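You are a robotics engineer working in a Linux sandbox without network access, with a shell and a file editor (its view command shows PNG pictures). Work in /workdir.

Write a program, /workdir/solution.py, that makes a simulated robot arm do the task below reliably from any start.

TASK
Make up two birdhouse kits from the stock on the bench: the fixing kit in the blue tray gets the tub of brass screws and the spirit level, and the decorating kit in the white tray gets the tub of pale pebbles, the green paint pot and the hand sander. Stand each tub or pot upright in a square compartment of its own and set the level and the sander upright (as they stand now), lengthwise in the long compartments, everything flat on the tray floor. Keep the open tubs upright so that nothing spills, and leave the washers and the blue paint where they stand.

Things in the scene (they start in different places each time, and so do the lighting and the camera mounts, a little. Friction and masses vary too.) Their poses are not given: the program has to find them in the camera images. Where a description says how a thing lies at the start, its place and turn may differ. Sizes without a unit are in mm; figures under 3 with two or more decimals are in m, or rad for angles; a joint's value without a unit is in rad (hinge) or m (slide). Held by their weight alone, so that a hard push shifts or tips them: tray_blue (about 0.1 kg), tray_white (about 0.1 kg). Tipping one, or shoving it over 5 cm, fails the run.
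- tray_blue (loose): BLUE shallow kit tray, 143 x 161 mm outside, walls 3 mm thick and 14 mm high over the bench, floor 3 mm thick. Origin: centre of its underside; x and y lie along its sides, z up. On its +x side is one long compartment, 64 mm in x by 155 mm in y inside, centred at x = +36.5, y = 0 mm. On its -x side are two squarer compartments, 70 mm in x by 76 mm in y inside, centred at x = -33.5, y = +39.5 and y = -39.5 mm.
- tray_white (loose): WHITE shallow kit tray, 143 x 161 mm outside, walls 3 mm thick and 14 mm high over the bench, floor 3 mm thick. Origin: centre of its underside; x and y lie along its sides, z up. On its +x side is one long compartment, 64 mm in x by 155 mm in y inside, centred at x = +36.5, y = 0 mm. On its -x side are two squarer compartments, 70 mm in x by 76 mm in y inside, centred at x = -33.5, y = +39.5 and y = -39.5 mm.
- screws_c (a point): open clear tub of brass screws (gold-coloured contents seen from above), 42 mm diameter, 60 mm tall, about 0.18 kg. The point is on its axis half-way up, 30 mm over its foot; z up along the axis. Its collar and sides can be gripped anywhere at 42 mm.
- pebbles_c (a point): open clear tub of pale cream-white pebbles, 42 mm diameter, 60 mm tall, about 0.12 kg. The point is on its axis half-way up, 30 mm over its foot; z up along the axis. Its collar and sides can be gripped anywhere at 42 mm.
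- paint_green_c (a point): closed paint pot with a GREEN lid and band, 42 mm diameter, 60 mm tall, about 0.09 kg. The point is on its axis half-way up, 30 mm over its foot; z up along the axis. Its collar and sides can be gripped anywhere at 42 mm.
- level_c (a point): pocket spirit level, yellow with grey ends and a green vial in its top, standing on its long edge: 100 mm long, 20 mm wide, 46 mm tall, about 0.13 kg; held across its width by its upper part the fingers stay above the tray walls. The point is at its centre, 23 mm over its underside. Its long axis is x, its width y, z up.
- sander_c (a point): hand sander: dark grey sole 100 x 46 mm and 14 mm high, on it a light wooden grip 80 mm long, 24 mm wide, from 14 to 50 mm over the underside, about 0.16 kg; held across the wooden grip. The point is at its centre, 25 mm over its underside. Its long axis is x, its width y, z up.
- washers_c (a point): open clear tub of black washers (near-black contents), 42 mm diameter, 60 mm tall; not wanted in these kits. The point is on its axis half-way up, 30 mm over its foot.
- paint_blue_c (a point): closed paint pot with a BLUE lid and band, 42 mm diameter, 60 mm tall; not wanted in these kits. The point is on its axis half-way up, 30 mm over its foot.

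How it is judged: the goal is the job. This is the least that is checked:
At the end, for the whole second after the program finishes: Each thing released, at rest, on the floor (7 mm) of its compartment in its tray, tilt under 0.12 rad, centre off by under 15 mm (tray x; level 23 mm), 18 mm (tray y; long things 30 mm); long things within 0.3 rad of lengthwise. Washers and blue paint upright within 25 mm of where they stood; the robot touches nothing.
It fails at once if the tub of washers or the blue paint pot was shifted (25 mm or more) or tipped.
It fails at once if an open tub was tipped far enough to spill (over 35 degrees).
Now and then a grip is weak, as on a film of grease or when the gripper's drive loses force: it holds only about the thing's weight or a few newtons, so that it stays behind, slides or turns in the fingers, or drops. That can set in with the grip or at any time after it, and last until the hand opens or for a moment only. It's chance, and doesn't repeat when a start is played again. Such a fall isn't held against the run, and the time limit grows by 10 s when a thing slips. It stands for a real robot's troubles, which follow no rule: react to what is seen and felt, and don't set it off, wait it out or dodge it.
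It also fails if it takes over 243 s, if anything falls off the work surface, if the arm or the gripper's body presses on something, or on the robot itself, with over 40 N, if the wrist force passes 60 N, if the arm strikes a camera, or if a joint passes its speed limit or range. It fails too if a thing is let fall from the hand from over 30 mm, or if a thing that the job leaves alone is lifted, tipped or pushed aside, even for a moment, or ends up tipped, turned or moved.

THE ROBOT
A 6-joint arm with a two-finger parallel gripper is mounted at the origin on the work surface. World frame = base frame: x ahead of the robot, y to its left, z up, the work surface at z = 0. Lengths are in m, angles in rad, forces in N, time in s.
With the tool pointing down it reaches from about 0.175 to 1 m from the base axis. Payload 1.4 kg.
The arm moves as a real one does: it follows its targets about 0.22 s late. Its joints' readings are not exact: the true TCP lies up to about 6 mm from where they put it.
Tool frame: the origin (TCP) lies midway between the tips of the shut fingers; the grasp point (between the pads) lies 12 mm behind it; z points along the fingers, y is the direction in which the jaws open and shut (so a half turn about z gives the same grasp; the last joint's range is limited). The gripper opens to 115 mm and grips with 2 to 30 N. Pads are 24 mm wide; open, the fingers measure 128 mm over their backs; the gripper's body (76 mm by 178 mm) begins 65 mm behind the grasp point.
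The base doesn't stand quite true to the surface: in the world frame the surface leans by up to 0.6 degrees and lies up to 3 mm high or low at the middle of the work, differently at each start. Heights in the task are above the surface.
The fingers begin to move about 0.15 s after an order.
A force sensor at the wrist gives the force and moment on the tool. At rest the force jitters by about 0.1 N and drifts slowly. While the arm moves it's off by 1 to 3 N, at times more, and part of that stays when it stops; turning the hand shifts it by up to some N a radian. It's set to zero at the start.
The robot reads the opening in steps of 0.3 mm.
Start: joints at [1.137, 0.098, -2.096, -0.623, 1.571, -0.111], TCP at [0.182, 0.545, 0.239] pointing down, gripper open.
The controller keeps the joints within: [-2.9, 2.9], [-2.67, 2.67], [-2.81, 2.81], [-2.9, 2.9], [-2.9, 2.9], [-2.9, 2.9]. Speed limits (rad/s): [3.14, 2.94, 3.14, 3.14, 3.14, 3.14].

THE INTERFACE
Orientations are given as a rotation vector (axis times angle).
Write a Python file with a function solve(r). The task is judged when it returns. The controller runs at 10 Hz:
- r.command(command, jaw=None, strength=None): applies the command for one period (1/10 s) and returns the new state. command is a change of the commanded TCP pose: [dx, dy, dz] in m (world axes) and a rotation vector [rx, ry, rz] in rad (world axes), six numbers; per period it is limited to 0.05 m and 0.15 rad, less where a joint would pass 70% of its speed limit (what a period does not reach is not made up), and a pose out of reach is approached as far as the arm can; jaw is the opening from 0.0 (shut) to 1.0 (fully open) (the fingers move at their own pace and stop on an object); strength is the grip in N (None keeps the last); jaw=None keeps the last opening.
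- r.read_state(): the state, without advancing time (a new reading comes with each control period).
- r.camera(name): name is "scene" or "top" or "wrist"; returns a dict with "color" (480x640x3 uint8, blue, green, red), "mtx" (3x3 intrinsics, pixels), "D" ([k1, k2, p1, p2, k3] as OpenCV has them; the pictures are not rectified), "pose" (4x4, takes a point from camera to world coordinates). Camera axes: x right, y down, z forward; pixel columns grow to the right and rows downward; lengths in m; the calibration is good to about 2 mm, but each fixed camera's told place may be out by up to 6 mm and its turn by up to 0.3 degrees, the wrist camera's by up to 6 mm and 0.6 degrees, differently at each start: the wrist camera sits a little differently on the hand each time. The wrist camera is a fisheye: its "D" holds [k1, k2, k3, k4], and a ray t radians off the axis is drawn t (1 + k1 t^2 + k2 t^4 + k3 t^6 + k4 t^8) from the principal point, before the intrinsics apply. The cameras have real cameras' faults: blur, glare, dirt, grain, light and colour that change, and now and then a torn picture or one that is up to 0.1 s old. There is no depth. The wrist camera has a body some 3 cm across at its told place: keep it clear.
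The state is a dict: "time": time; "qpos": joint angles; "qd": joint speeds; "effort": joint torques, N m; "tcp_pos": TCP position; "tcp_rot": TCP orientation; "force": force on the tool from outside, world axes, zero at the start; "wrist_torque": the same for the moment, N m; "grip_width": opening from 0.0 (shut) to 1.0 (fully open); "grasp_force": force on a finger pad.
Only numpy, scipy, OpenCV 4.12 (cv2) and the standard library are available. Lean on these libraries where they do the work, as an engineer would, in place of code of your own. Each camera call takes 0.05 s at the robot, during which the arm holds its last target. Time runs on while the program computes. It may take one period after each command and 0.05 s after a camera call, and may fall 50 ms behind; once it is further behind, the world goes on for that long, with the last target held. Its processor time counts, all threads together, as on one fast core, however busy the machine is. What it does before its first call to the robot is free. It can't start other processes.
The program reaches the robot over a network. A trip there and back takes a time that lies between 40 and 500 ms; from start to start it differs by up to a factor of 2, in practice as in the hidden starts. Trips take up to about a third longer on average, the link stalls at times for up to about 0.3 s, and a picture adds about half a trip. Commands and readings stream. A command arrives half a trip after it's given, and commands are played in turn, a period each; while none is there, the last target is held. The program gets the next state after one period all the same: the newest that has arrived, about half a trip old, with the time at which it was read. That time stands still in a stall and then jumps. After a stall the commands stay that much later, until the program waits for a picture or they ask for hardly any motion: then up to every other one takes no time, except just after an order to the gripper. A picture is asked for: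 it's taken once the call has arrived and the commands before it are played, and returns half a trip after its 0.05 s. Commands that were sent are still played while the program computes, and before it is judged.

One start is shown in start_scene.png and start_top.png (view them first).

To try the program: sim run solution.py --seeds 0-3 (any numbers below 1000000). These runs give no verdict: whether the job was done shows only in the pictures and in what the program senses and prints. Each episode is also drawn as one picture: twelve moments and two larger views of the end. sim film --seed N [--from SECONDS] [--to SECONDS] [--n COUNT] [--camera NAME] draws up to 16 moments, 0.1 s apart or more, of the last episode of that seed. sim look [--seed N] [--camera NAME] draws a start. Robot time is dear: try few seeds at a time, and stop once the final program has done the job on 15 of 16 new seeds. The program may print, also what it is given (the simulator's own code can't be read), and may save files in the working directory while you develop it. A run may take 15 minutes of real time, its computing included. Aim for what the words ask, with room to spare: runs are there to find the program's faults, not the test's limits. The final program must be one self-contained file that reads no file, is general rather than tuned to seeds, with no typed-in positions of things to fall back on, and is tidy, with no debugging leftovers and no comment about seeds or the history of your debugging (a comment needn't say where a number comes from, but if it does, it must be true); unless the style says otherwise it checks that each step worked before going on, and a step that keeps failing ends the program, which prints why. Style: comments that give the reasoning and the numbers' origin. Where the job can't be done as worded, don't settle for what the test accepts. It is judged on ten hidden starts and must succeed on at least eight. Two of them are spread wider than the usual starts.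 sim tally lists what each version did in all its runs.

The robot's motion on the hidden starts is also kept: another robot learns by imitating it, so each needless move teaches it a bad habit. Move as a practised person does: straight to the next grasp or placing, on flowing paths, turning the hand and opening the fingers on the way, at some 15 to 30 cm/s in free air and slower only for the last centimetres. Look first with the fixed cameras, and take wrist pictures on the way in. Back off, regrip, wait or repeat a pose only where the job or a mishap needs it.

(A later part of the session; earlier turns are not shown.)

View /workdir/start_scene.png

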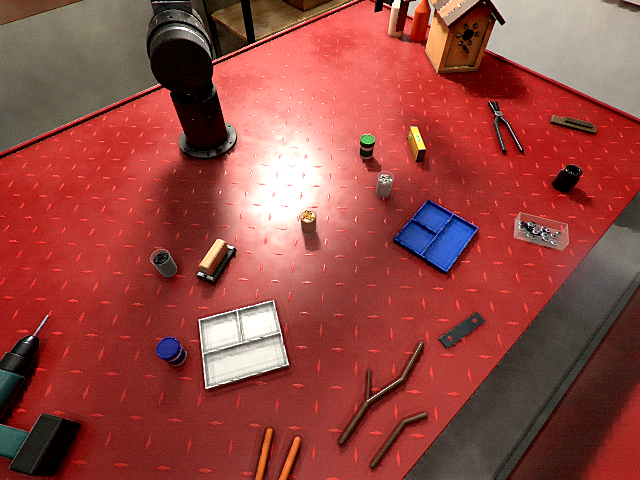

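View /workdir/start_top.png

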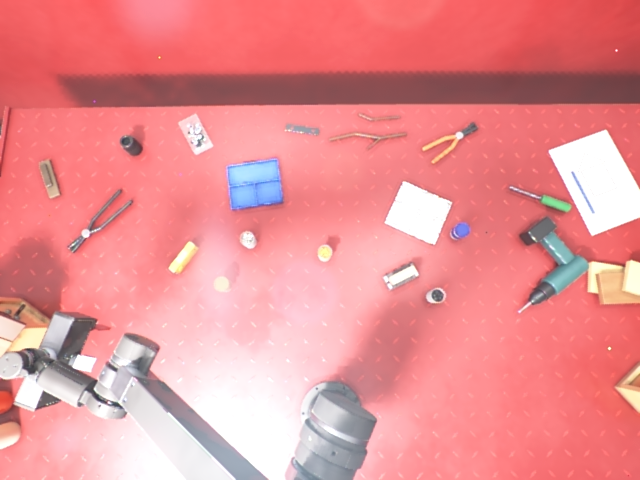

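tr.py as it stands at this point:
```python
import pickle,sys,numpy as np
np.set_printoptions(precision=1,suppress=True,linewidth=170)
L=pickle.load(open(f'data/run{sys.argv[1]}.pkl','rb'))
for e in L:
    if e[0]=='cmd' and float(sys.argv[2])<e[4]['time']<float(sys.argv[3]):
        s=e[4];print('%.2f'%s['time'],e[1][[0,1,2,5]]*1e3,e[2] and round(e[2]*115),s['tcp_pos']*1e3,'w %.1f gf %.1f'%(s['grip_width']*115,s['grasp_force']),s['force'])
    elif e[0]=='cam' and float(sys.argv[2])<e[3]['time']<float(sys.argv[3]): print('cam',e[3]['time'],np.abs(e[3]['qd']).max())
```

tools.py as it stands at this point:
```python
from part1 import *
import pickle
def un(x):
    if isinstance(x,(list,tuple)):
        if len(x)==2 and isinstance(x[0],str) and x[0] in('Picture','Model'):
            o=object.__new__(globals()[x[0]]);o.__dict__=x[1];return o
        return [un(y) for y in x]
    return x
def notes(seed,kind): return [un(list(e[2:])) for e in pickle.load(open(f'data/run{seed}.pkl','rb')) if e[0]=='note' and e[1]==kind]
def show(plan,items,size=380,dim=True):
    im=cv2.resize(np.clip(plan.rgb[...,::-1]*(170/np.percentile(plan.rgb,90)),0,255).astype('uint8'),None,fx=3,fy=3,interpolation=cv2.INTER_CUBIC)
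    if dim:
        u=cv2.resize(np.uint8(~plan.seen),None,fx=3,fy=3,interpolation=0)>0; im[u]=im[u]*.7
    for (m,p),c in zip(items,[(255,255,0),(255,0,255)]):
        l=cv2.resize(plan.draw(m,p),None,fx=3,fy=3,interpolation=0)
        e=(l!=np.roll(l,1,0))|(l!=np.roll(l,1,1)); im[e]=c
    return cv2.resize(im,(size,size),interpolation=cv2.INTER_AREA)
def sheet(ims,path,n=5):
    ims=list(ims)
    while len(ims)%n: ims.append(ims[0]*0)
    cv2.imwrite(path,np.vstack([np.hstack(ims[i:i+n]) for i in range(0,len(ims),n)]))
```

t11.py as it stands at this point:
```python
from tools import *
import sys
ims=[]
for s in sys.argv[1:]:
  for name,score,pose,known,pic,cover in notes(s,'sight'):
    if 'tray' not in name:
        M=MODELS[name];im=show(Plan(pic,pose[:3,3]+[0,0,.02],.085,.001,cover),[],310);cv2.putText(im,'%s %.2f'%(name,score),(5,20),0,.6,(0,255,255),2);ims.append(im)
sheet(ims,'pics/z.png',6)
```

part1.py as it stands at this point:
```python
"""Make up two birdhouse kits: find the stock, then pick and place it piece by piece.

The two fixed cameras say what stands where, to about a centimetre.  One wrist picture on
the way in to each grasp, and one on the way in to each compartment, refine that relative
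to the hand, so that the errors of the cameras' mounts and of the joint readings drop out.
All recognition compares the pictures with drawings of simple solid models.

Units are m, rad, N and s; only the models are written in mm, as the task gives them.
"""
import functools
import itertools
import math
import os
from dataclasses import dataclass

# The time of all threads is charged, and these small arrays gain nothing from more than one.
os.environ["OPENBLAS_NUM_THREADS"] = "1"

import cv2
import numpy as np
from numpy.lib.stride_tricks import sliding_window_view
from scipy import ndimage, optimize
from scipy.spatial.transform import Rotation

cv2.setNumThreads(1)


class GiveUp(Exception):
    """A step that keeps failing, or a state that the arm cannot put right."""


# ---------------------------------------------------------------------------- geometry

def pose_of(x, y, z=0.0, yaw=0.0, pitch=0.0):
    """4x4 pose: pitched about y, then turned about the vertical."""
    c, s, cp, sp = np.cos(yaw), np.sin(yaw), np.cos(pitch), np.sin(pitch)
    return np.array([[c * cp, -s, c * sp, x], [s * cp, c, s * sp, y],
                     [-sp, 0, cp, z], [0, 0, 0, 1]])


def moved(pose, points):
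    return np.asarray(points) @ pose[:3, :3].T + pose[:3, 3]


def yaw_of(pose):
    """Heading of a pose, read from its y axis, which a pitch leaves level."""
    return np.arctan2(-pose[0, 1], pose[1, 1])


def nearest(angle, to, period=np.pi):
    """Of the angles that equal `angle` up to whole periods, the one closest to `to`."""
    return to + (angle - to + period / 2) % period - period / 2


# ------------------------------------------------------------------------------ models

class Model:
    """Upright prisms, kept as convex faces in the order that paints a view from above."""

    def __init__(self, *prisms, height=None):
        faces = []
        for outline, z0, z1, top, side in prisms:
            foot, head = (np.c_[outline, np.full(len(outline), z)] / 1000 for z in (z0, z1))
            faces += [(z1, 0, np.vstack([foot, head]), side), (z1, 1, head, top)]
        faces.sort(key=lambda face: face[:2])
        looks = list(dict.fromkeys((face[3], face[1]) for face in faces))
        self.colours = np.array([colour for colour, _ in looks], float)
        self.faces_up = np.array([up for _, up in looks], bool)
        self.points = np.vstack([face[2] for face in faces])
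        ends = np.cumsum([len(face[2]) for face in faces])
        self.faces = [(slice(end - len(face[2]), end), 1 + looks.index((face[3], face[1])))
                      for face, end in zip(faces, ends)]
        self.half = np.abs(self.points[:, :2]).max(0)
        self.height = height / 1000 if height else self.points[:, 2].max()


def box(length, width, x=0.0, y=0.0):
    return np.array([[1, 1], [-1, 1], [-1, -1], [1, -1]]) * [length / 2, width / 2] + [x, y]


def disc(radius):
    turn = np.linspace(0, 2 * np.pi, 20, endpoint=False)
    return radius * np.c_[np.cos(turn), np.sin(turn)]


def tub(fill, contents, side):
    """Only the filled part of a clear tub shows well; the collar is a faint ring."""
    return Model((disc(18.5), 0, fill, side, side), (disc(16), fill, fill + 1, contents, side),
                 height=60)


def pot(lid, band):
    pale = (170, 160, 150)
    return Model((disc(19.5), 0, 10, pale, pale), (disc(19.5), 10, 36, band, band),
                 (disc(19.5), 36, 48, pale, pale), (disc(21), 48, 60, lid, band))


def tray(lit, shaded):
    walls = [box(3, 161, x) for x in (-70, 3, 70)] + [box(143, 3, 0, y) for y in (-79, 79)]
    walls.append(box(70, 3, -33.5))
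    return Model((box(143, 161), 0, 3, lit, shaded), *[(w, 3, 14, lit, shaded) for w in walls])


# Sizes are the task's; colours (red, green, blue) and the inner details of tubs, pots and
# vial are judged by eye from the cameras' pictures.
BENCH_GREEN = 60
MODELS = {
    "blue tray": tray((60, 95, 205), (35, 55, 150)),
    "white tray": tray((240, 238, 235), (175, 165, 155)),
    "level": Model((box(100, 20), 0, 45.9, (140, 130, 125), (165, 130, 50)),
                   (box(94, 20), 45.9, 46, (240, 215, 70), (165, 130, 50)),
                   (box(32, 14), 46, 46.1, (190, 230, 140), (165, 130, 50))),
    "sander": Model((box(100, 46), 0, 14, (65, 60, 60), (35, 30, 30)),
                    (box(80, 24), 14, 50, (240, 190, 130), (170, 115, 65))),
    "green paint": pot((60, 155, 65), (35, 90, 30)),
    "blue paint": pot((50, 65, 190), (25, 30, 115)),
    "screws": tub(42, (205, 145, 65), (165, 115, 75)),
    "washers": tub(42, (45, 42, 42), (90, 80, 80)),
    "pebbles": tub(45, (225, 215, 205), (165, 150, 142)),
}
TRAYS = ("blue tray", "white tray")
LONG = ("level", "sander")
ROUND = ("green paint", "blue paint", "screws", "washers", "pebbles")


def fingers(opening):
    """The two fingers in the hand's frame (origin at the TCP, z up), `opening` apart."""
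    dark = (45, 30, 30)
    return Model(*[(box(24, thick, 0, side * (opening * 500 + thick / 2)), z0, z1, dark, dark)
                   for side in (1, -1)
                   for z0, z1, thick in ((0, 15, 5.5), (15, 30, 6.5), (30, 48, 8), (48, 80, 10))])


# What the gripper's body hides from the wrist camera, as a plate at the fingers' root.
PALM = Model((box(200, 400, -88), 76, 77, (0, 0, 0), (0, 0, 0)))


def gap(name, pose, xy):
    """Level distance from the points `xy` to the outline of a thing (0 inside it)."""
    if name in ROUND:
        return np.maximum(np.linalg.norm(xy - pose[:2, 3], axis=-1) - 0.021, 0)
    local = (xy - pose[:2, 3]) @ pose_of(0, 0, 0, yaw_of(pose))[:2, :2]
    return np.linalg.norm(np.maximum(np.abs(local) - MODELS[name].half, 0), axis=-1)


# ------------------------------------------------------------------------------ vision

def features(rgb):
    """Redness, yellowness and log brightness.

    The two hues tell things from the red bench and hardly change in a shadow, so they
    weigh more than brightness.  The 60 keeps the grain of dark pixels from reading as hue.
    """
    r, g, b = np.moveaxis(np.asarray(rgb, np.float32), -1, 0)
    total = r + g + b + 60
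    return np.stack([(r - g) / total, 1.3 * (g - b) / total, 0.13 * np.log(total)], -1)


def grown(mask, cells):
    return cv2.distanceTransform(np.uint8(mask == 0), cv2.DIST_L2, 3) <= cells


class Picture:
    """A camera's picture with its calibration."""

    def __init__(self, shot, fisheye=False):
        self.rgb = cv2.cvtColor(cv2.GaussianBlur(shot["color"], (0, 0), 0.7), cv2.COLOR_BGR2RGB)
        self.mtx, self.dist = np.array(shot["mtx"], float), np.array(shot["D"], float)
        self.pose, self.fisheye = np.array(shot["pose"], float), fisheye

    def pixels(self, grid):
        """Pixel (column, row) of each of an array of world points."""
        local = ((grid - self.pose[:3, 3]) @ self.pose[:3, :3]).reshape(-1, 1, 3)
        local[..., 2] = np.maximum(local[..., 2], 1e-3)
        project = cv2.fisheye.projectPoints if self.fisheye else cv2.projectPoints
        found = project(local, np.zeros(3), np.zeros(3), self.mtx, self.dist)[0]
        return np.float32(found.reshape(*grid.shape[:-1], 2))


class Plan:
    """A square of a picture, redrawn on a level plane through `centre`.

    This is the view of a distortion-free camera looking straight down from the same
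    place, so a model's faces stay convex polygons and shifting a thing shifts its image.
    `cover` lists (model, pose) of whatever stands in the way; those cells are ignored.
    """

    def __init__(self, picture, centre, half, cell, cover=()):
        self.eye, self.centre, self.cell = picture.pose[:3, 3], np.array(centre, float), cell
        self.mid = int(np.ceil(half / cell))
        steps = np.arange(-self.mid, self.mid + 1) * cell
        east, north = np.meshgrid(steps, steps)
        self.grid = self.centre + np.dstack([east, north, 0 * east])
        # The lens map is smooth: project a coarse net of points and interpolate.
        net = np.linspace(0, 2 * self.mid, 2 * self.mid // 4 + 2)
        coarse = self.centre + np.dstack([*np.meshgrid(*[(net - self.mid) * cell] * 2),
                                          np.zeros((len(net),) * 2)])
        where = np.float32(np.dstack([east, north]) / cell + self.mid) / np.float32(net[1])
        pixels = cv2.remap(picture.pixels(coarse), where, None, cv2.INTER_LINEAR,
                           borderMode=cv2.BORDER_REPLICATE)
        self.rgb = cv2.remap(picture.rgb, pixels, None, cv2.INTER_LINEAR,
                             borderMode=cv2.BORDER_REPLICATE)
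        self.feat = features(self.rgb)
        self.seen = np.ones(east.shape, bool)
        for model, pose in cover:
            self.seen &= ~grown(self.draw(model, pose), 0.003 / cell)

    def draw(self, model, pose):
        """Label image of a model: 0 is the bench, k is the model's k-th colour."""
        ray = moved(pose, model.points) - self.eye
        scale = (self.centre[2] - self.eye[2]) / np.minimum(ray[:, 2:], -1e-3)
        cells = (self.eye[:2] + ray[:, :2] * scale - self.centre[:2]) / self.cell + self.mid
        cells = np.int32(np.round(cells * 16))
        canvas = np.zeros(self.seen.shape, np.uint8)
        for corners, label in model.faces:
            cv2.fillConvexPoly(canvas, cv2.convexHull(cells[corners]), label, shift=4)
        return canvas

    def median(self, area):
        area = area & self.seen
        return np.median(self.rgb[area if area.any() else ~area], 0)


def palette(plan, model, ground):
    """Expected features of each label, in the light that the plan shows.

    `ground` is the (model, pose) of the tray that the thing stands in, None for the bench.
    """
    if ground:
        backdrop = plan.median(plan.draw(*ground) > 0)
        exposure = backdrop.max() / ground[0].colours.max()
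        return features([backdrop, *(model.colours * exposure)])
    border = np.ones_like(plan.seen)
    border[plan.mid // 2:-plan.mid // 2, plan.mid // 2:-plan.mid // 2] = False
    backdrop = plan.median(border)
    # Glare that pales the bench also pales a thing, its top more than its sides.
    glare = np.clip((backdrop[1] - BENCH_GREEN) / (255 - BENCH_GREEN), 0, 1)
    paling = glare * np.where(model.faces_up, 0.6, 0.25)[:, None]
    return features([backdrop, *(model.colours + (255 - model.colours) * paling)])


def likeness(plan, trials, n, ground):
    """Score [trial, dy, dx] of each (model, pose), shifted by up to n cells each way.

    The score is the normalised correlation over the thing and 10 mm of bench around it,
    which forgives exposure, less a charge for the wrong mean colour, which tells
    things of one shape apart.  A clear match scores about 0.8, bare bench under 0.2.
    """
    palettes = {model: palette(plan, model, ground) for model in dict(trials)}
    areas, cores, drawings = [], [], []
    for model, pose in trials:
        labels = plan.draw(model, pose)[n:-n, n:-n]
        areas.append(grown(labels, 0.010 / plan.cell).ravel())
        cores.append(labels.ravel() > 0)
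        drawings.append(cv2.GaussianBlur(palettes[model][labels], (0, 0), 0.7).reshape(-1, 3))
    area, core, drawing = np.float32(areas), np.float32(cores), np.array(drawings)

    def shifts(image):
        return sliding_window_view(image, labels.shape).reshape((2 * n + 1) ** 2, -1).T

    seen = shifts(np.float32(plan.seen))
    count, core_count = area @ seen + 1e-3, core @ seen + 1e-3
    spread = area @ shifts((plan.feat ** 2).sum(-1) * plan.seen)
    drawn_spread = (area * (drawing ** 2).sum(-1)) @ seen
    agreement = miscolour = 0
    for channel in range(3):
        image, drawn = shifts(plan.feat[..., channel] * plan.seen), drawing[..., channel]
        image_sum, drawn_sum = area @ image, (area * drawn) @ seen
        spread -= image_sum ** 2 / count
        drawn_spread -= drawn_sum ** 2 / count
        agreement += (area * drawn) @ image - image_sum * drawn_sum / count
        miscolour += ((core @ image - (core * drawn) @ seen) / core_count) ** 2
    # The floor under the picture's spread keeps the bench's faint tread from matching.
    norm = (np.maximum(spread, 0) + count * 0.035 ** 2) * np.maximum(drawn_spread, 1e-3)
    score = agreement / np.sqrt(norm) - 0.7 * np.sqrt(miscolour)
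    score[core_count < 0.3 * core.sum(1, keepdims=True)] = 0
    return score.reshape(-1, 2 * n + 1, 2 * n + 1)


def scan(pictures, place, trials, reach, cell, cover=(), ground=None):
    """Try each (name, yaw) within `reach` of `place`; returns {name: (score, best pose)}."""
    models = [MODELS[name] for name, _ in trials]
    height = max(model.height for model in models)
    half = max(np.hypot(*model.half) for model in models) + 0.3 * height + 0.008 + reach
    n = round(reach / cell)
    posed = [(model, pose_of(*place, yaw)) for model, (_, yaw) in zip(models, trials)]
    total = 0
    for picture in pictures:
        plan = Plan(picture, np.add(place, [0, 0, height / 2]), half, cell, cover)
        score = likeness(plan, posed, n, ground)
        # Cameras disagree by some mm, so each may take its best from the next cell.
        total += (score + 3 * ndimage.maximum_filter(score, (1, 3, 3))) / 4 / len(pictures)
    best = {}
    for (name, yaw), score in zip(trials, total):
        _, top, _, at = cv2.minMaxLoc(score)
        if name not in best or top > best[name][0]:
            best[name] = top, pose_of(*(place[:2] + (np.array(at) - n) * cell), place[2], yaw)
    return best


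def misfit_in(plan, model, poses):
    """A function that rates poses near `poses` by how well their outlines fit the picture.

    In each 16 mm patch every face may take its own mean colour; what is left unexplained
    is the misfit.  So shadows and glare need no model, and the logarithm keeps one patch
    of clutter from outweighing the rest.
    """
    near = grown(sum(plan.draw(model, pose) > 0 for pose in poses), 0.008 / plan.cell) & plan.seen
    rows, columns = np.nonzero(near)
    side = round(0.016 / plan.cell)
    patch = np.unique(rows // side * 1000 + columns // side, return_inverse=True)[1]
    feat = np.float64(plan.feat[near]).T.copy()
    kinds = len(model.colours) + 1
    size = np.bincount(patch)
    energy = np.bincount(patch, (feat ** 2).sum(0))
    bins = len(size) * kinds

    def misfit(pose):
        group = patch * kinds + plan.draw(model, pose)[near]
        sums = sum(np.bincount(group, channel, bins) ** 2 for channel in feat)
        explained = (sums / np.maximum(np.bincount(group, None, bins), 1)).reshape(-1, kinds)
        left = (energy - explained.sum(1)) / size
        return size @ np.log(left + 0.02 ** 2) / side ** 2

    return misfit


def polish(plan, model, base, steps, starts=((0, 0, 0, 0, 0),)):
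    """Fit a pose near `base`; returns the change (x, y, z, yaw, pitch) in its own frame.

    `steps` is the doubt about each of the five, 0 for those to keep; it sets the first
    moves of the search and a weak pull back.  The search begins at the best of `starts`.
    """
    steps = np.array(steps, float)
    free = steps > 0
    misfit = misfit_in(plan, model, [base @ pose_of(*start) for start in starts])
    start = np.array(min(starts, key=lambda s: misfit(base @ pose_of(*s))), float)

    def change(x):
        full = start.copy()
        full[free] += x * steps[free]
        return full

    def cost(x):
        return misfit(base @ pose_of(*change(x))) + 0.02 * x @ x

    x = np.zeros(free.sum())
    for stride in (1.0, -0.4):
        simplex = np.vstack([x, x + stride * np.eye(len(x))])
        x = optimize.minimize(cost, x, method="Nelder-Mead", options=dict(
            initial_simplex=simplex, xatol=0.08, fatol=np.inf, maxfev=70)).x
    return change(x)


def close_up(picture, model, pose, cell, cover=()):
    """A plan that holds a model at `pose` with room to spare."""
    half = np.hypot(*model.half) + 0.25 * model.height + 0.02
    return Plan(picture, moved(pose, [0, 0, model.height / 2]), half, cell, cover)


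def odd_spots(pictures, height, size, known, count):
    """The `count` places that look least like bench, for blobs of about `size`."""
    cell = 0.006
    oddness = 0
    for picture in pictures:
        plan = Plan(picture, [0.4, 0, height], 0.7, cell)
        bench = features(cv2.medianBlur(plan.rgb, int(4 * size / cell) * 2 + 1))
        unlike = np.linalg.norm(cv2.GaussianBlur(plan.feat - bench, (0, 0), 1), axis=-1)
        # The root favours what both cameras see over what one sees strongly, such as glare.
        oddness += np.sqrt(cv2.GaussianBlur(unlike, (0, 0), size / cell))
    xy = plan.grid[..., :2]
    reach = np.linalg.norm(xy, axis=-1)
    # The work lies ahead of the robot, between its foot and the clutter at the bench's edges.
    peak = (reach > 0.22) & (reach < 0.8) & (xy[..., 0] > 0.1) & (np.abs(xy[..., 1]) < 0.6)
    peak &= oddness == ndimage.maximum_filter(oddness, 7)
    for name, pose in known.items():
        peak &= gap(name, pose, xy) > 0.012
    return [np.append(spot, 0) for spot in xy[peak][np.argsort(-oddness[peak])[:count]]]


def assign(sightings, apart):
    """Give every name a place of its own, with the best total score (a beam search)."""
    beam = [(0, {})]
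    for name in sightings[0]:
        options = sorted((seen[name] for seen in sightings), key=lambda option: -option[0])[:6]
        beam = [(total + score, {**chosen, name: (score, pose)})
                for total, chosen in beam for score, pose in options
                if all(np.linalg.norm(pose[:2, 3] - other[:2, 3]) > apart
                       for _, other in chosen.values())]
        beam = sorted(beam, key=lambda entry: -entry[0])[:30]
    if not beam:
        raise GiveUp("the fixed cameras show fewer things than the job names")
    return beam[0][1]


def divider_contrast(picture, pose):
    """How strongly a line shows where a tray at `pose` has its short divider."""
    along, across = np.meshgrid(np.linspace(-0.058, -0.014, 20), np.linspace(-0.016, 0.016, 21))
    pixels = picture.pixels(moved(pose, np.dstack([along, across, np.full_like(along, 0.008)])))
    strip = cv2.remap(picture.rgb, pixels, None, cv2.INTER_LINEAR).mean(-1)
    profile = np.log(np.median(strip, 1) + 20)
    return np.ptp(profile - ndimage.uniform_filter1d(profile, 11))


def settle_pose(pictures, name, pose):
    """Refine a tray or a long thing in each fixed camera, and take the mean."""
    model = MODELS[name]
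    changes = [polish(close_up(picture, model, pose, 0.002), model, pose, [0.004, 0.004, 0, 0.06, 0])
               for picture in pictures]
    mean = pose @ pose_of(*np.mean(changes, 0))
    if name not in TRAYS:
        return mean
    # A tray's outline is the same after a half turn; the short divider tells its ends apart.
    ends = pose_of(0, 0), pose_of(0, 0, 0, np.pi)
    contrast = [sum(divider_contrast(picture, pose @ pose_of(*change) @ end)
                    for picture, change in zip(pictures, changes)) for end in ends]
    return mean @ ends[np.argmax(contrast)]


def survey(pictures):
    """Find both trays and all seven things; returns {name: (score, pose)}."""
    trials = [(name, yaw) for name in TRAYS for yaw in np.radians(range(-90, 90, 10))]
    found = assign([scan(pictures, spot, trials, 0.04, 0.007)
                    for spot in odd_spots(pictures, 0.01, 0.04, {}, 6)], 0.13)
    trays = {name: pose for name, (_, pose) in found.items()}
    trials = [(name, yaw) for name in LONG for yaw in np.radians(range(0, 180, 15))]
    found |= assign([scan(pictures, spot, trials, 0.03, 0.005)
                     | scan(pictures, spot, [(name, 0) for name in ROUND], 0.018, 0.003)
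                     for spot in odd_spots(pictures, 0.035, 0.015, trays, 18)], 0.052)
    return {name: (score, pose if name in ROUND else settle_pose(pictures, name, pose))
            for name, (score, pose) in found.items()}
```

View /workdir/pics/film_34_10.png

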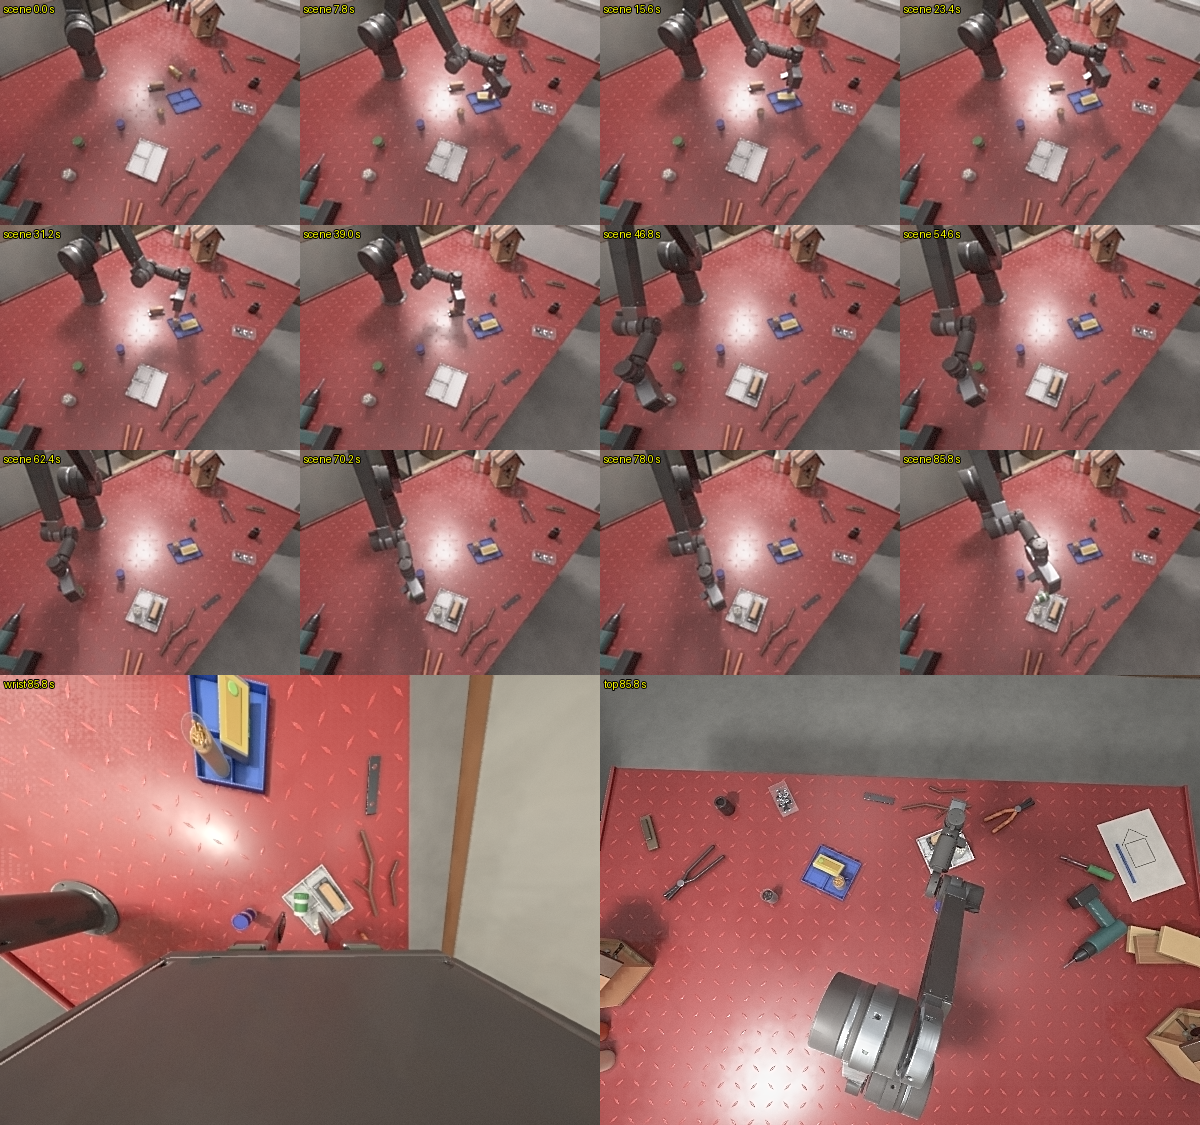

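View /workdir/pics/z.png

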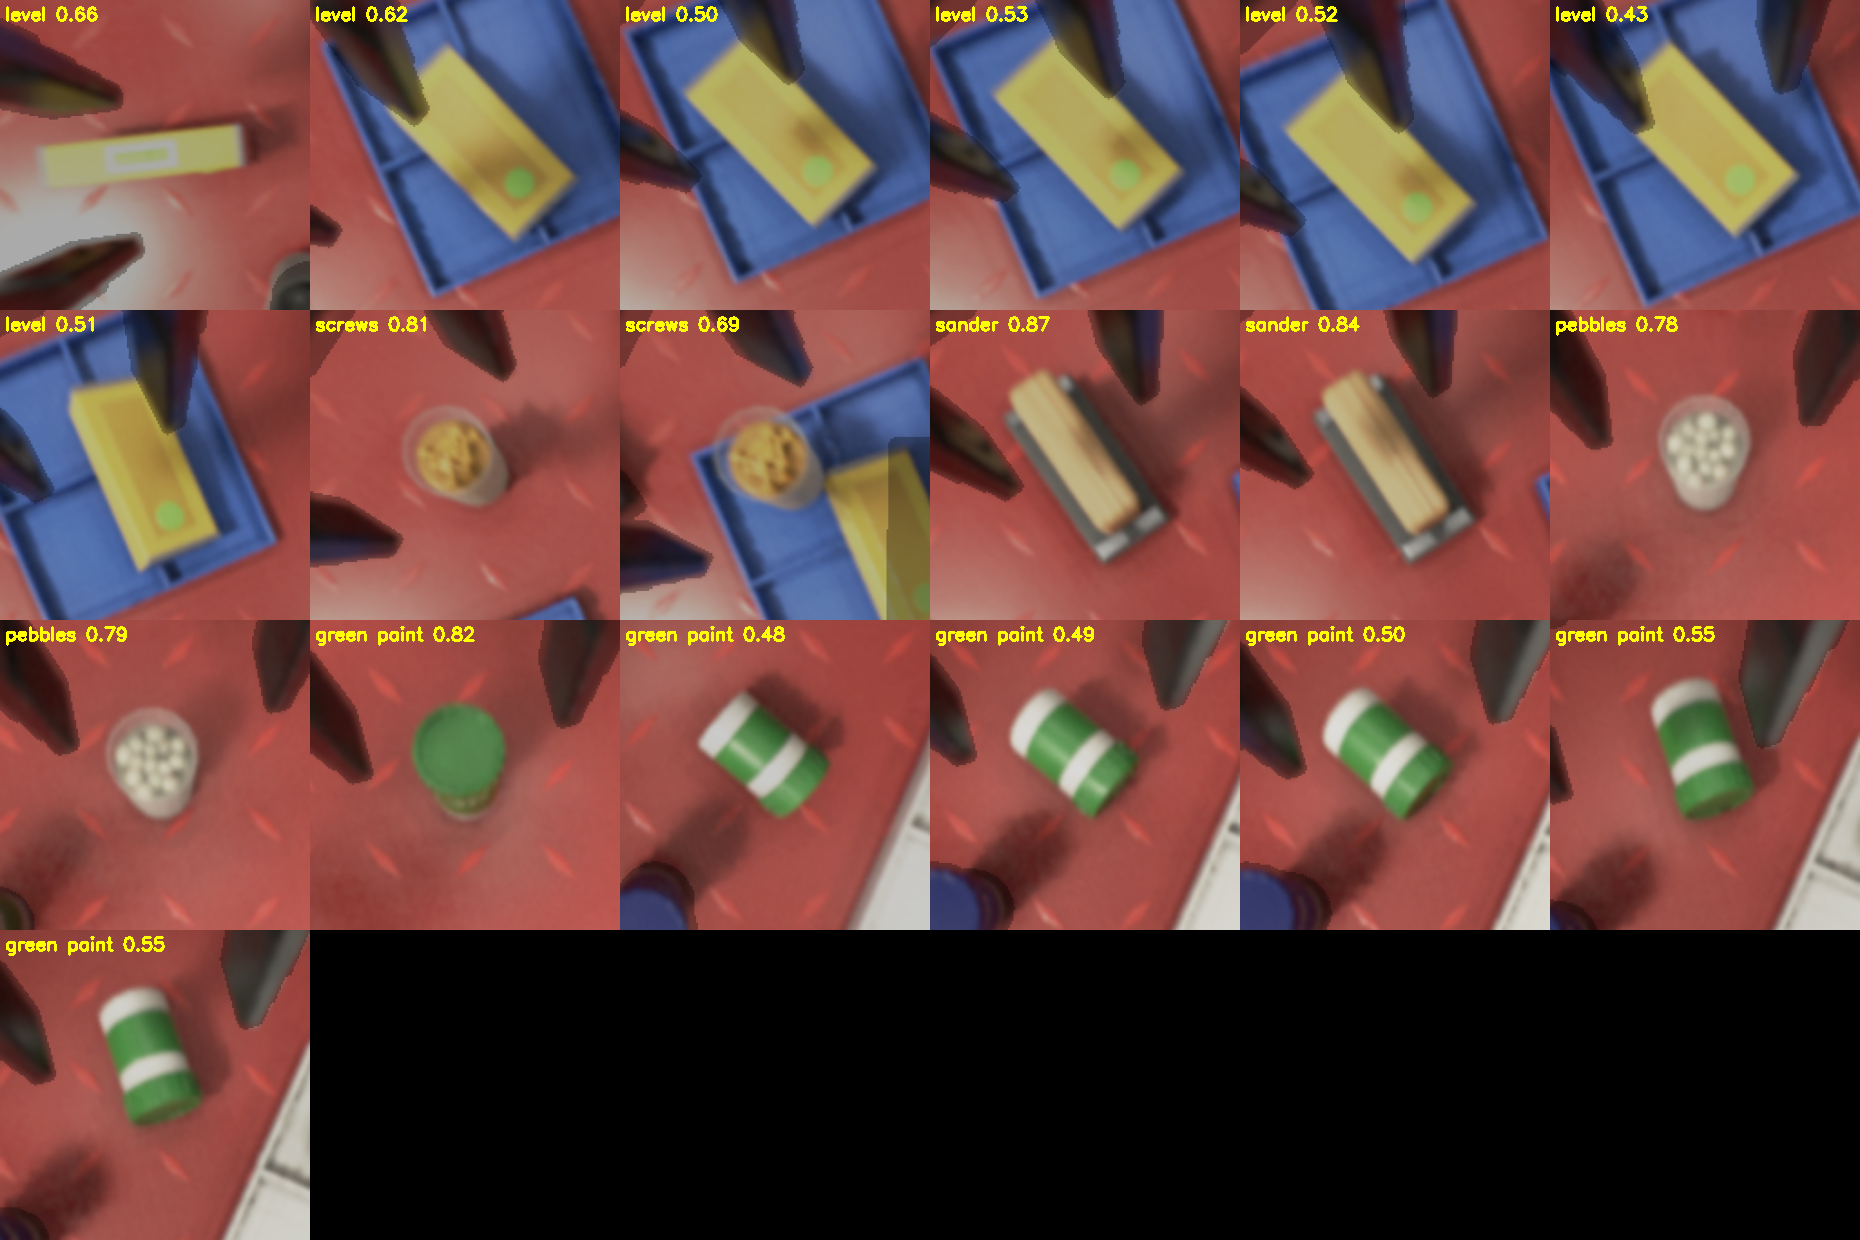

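```bash
cd /workdir; python3 tr.py 10 61.3 63.8; sim film --seed 10 --from 62.2 --to 63.7 --n 16 --camera wrist
```

```text
61.35 [0. 0. 0. 0.] None [ 398.  -336.4   34.2] w 72.1 gf 0.0 [-0.  -0.2 -0.2]
61.44 [0. 0. 0. 0.] None [ 398.2 -336.6   27.8] w 72.1 gf 0.0 [-0.2 -0.2 -0.5]
61.55 [0. 0. 0. 0.] None [ 398.8 -337.2   24.7] w 69.5 gf 0.0 [-0.3 -0.3 -0.1]
61.64 [0. 0. 0. 0.] None [ 399.3 -337.7   24.3] w 57.3 gf 0.0 [-0.3 -0.3 -0.2]
61.75 [0. 0. 0. 0.] None [ 399.6 -338.1   24.3] w 41.7 gf 12.0 [ 0.5 -0.1  0.8]
61.84 [0.  0.  0.5 0. ] None [ 399.7 -338.3   24.3] w 41.7 gf 12.0 [-0.7  0.7  3.4]
61.95 [0.  0.  3.8 0. ] None [ 399.9 -338.5   24.2] w 41.7 gf 12.0 [-0.9  0.8  6.3]
62.04 [0.  0.  8.5 0. ] None [ 400.  -338.6   24.2] w 41.7 gf 12.0 [-1.3  0.9  6.8]
62.15 [ 0.   0.  11.8  0. ] None [ 400.  -338.6   24.2] w 41.7 gf 12.0 [-1.3  1.1  6.4]
62.25 [ 0.5  0.5 11.8 -0. ] None [ 399.6 -338.1   24.3] w 41.7 gf 12.0 [ 0.1 -0.3 -1.1]
62.35 [ 4.2  3.8  8.5 -0. ] None [ 398.9 -337.4   27.2] w 41.7 gf 12.0 [ 0.2 -0.2 -1.5]
62.44 [10.1  9.2  3.8 -0.1] None [ 398.9 -337.4   34.4] w 41.7 gf 12.0 [ 0.3  0.5 -1.4]
62.54 [16.1 14.7  0.5 -0.1] None [ 399.4 -337.9   45.6] w 41.7 gf 12.0 [-0.3  0.2 -1. ]
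62.65 [19.8 18.   0.  -0.2] None [ 401.4 -337.2   58.1] w 41.7 gf 12.0 [-0.2 -0.  -1.1]
62.75 [20.3 18.5  0.  -0.2] None [ 406.1 -332.4   66. ] w 41.7 gf 12.0 [-0.1 -0.6 -0.4]
62.85 [20.3 18.5  0.  -0.2] 54 [ 416.  -323.2   70. ] w 41.7 gf 12.0 [ 0.2 -0.4 -0.7]
62.95 [20.3 18.5  0.  -0.2] None [ 430.7 -309.9   71.6] w 41.7 gf 12.0 [-0.6  0.1 -1.8]
63.05 [20.3 18.5  0.  -0.2] 0 [ 448.5 -293.9   72.5] w 41.7 gf 12.0 [-0.7 -1.3 -1. ]
63.15 [20.3 18.5  0.  -0.2] None [ 467.9 -276.5   72.8] w 44.3 gf 0.0 [-1.  -0.7  0.1]
63.25 [20.3 18.5  0.  -0.2] None [ 487.9 -258.4   73. ] w 52.5 gf 0.0 [-0.5 -0.1  0.5]
63.34 [12.2 11.1  0.  -0.1] None [ 506.4 -241.6   73. ] w 51.9 gf 0.0 [-1.2 -0.5  0.2]
63.45 [ 4.1  3.7  0.  -0. ] None [ 528.2 -221.6   73. ] w 38.0 gf 0.0 [-0.3 -0.6 -0.4]
63.55 [-0.5 -0.5  0.3  0. ] None [ 548.4 -203.2   73. ] w 22.4 gf 0.0 [ 0.1 -0.9  0.1]
63.64 [-4.2 -3.8  2.2  0. ] None [ 565.  -188.1   73.1] w 7.9 gf 0.0 [0.8 0.5 0.1]
63.75 [-10.1  -9.3   4.6   0. ] None [ 578.5 -175.4   72.9] w 0.9 gf 0.0 [0.4 0.4 0.6]
picture: /workdir/pics/part_0_10.png
```

View /workdir/pics/part_0_10.png

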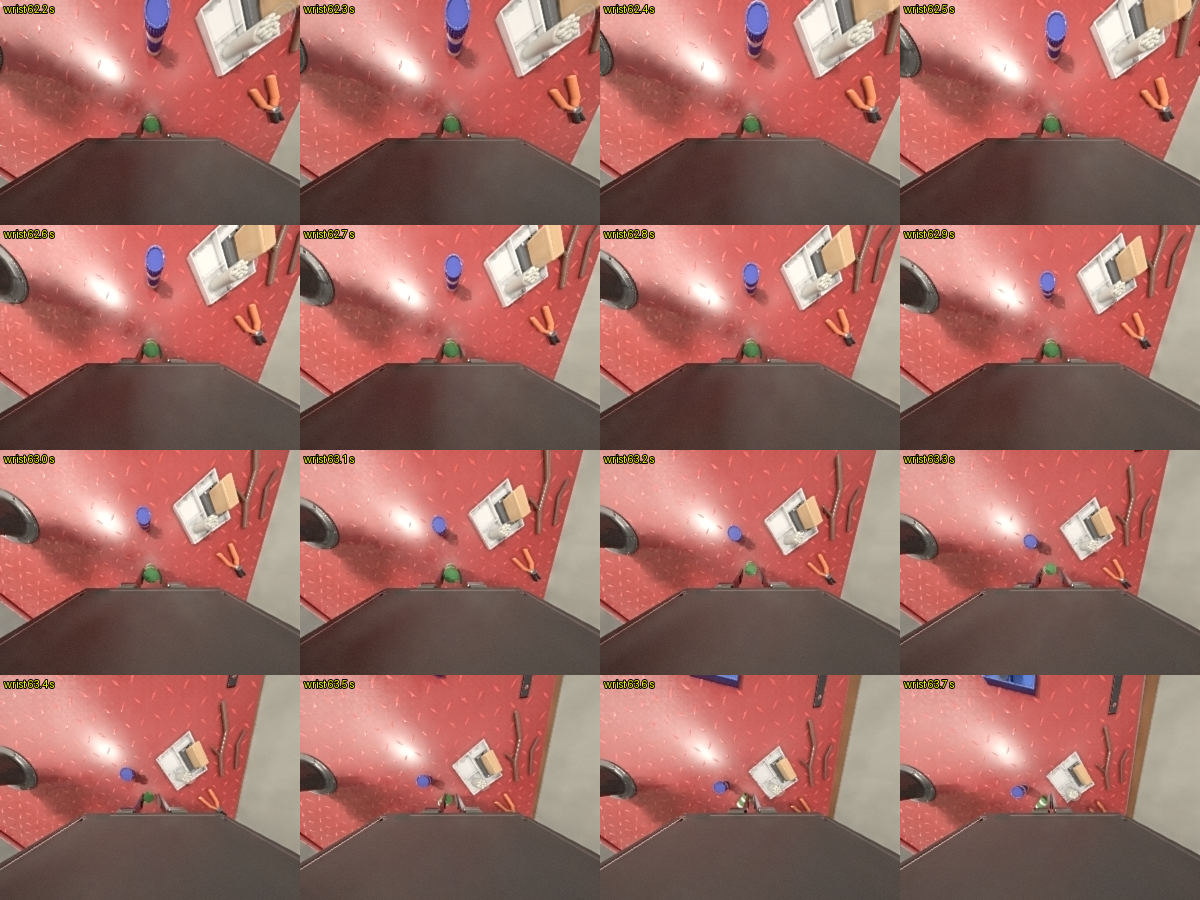

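```bash
cd /workdir; cat > t12.py <<'E'
import pickle,glob,cv2,numpy as np
R=[]
for f in sorted(glob.glob('data/run*.pkl')):
    for e in pickle.load(open(f,'rb')):
        if e[0]=='cam': R.append((f,e[1],e[2]['color']))
for f in glob.glob('data/s*.pkl'):
    d=pickle.load(open(f,'rb'))
    for c in('scene','top'):
        for x in d[c]: R.append((f,c,x['color']))
S=[]
for f,c,im in R:
    g=cv2.blur(im.astype('f4').mean(2),(7,1));d=np.abs(np.diff(g,axis=0)).mean(1)
    from scipy.ndimage import median_filter
    r=(d/median_filter(d,15))[8:-8];S.append((r.max(),r.argmax()+8))
o=np.argsort([-s[0] for s in S])[:12];print(len(R))
ims=[]
for i in o:
    print(R[i][:2],S[i]);im=R[i][2].copy();cv2.circle(im,(8,int(S[i][1])),6,(0,255,255),-1);ims.append(im)
cv2.imwrite('pics/z.png',np.vstack([np.hstack(ims[:3]),np.hstack(ims[3:6])]))
E
python3 t12.py
python3 - <<'E'
s=open('part1.py').read()
s=s.replace('''    """Try each (name, yaw) within `reach` of `place`; returns {name: (score, best pose)}."""''','''    """Try each (name, attitude) within `reach` of `place`; returns {name: (score, best pose)}."""''')
s=s.replace("posed = [(model, pose_of(*place, yaw)) for model, (_, yaw) in zip(models, trials)]","posed = [(MODELS[name], pose_of(*place) @ attitude) for name, attitude in trials]")
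s=s.replace('''    models = [MODELS[name] for name, _ in trials]
    height = max(model.height for model in models)
    half = max(np.hypot(*model.half) for model in models) + 0.3 * height + 0.008 + reach
''','''    points = np.vstack([moved(attitude, MODELS[name].points) for name, attitude in trials])
    height = points[:, 2].max()
    half = np.hypot(*points[:, :2].T).max() + 0.3 * height + 0.012 + reach
''')
s=s.replace("for (name, yaw), score in zip(trials, total):","for (name, attitude), score in zip(trials, total):")
s=s.replace("best[name] = top, pose_of(*(place[:2] + (np.array(at) - n) * cell), place[2], yaw)","best[name] = top, pose_of(*(place[:2] + (np.array(at) - n) * cell), place[2]) @ attitude")
s=s.replace("def scan(pictures",'''def standing(names, yaws=(0,)):
    """Trials for `scan`: each of the things upright, at each of the yaws."""
    return [(name, pose_of(0, 0, 0, yaw)) for name in names for yaw in yaws]


def lying(name):
    """Trials for `scan`: the thing toppled onto its long side, in every direction."""
    model = MODELS[name]
    toppled = pose_of(-model.height / 2, 0, model.half[1], 0, np.pi / 2) @ pose_of(0, 0, 0, np.pi / 2)
    return [(name, pose_of(0, 0, 0, yaw) @ toppled) for yaw in np.radians(range(0, 360, 15))]


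def scan(pictures''')
s=s.replace("trials = [(name, yaw) for name in TRAYS for yaw in np.radians(range(-90, 90, 10))]","trials = standing(TRAYS, np.radians(range(-90, 90, 10)))")
s=s.replace("trials = [(name, yaw) for name in LONG for yaw in np.radians(range(0, 180, 15))]","trials = standing(LONG, np.radians(range(0, 180, 15)))")
s=s.replace("[(name, 0) for name in ROUND]","standing(ROUND)")
open('part1.py','w').write(s)
E
cat > t13.py <<'E'
from tools import *
np.set_printoptions(precision=2,suppress=True,linewidth=170)
for s in (10,6,7,9):
    A={('blue tray' if n in('level','screws') else 'white tray'):t for n,_,_,_,t in notes(s,'audit')}
    for name,score,pose,known,pic,cover in notes(s,'sight'):
        if name in TRAYS: continue
        g=next(((MODELS[k],t) for k,t in A.items() if gap(k,t,pose[:2,3])==0),None)
        print(s,name,'up %.2f'%scan([pic],pose[:3,3],standing([name],[yaw_of(pose)]),.006,.002,cover,g)[name][0],'lying %.2f'%scan([pic],pose[:3,3],lying(name),.024,.003,cover,g)[name][0])
    for name,sc,views,slot,tray in notes(s,'audit'):
        g=(MODELS['blue tray' if name in('level','screws') else 'white tray'],tray)
        print('  audit',name,np.array([[scan([p],slot[:3,3],t,.018,.003,c,g)[name][0] for p,c in views] for t in (standing([name],[yaw_of(slot)]),lying(name))]).ravel())
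E
python3 t13.py
```

View /workdir/pics/z.png

```text
210
('data/s1.pkl', 'scene') (np.float32(5.5151205), np.int64(288))
('data/run10.pkl', 'scene') (np.float32(5.172752), np.int64(279))
('data/s1.pkl', 'scene') (np.float32(5.0183573), np.int64(288))
('data/s10.pkl', 'scene') (np.float32(4.9518332), np.int64(279))
('data/run10.pkl', 'scene') (np.float32(4.353588), np.int64(251))
('data/run6.pkl', 'wrist') (np.float32(4.249356), np.int64(399))
('data/run6.pkl', 'wrist') (np.float32(4.0960665), np.int64(375))
('data/run6.pkl', 'top') (np.float32(4.0825133), np.int64(95))
('data/s16.pkl', 'scene') (np.float32(3.9426718), np.int64(208))
('data/run6.pkl', 'wrist') (np.float32(3.628947), np.int64(463))
('data/run6.pkl', 'wrist') (np.float32(3.6206932), np.int64(438))
('data/run8.pkl', 'wrist') (np.float32(3.5219698), np.int64(334))
10 level up 0.64 lying 0.27
10 level up 0.57 lying 0.83
10 level up 0.49 lying 0.82
10 level up 0.52 lying 0.82
10 level up 0.43 lying 0.82
10 level up 0.44 lying 0.81
10 level up 0.45 lying 0.77
10 screws up 0.81 lying 0.70
10 screws up 0.65 lying 0.52
10 sander up 0.86 lying 0.46
10 sander up 0.86 lying 0.45
10 pebbles up 0.78 lying 0.77
10 pebbles up 0.77 lying 0.77
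10 green paint up 0.80 lying 0.57
10 green paint up 0.46 lying 0.74
10 green paint up 0.48 lying 0.79
10 green paint up 0.49 lying 0.79
10 green paint up 0.51 lying 0.81
10 green paint up 0.55 lying 0.81
  audit level [0.45 0.55 0.47 0.47 0.37 0.68]
  audit screws [0.62 0.65 0.68 0.59 0.64 0.59]
  audit sander [0.54 0.69 0.14 0.21 0.39 0.12]
  audit pebbles [0.18 0.2  0.06 0.24 0.23 0.3 ]
  audit green paint [ 0.42  0.35 -0.09  0.63  0.54  0.02]
6 pebbles up 0.80 lying 0.72
6 sander up 0.77 lying 0.37
6 screws up 0.70 lying 0.61
6 green paint up 0.76 lying 0.53
6 level up 0.79 lying 0.32
  audit pebbles [ 0.33  0.3  -0.02  0.34  0.44 -0.  ]
  audit sander [0.45 0.6  0.33 0.17 0.39 0.09]
  audit screws [0.8  0.78 0.09 0.68 0.75 0.15]
  audit green paint [0.61 0.6  0.61 0.62 0.35 0.48]
  audit level [0.81 0.7  0.39 0.29 0.37 0.3 ]
7 green paint up 0.72 lying 0.47
7 level up 0.80 lying 0.32
7 screws up 0.72 lying 0.64
7 sander up 0.77 lying 0.35
7 sander up 0.80 lying 0.39
7 sander up 0.78 lying 0.32
7 pebbles up 0.75 lying 0.74
  audit green paint [ 0.73  0.47 -0.05  0.4   0.52  0.06]
  audit level [0.   0.8  0.56 0.   0.41 0.32]
  audit screws [0.   0.82 0.8  0.   0.74 0.7 ]
  audit sander [0.59 0.51 0.05 0.4  0.27 0.07]
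  audit pebbles [0.11 0.33 0.08 0.08 0.37 0.38]
9 sander up 0.70 lying 0.34
9 green paint up 0.61 lying 0.43
9 level up 0.77 lying 0.34
9 pebbles up 0.81 lying 0.75
9 screws up 0.59 lying 0.53
  audit sander [0.17 0.55 0.26 0.11 0.25 0.09]
  audit green paint [0.26 0.25 0.52 0.22 0.28 0.3 ]
  audit level [0.83 0.77 0.07 0.32 0.35 0.15]
  audit pebbles [ 0.27  0.51 -0.    0.24  0.47  0.01]
  audit screws [0.79 0.88 0.23 0.66 0.8  0.24]
```

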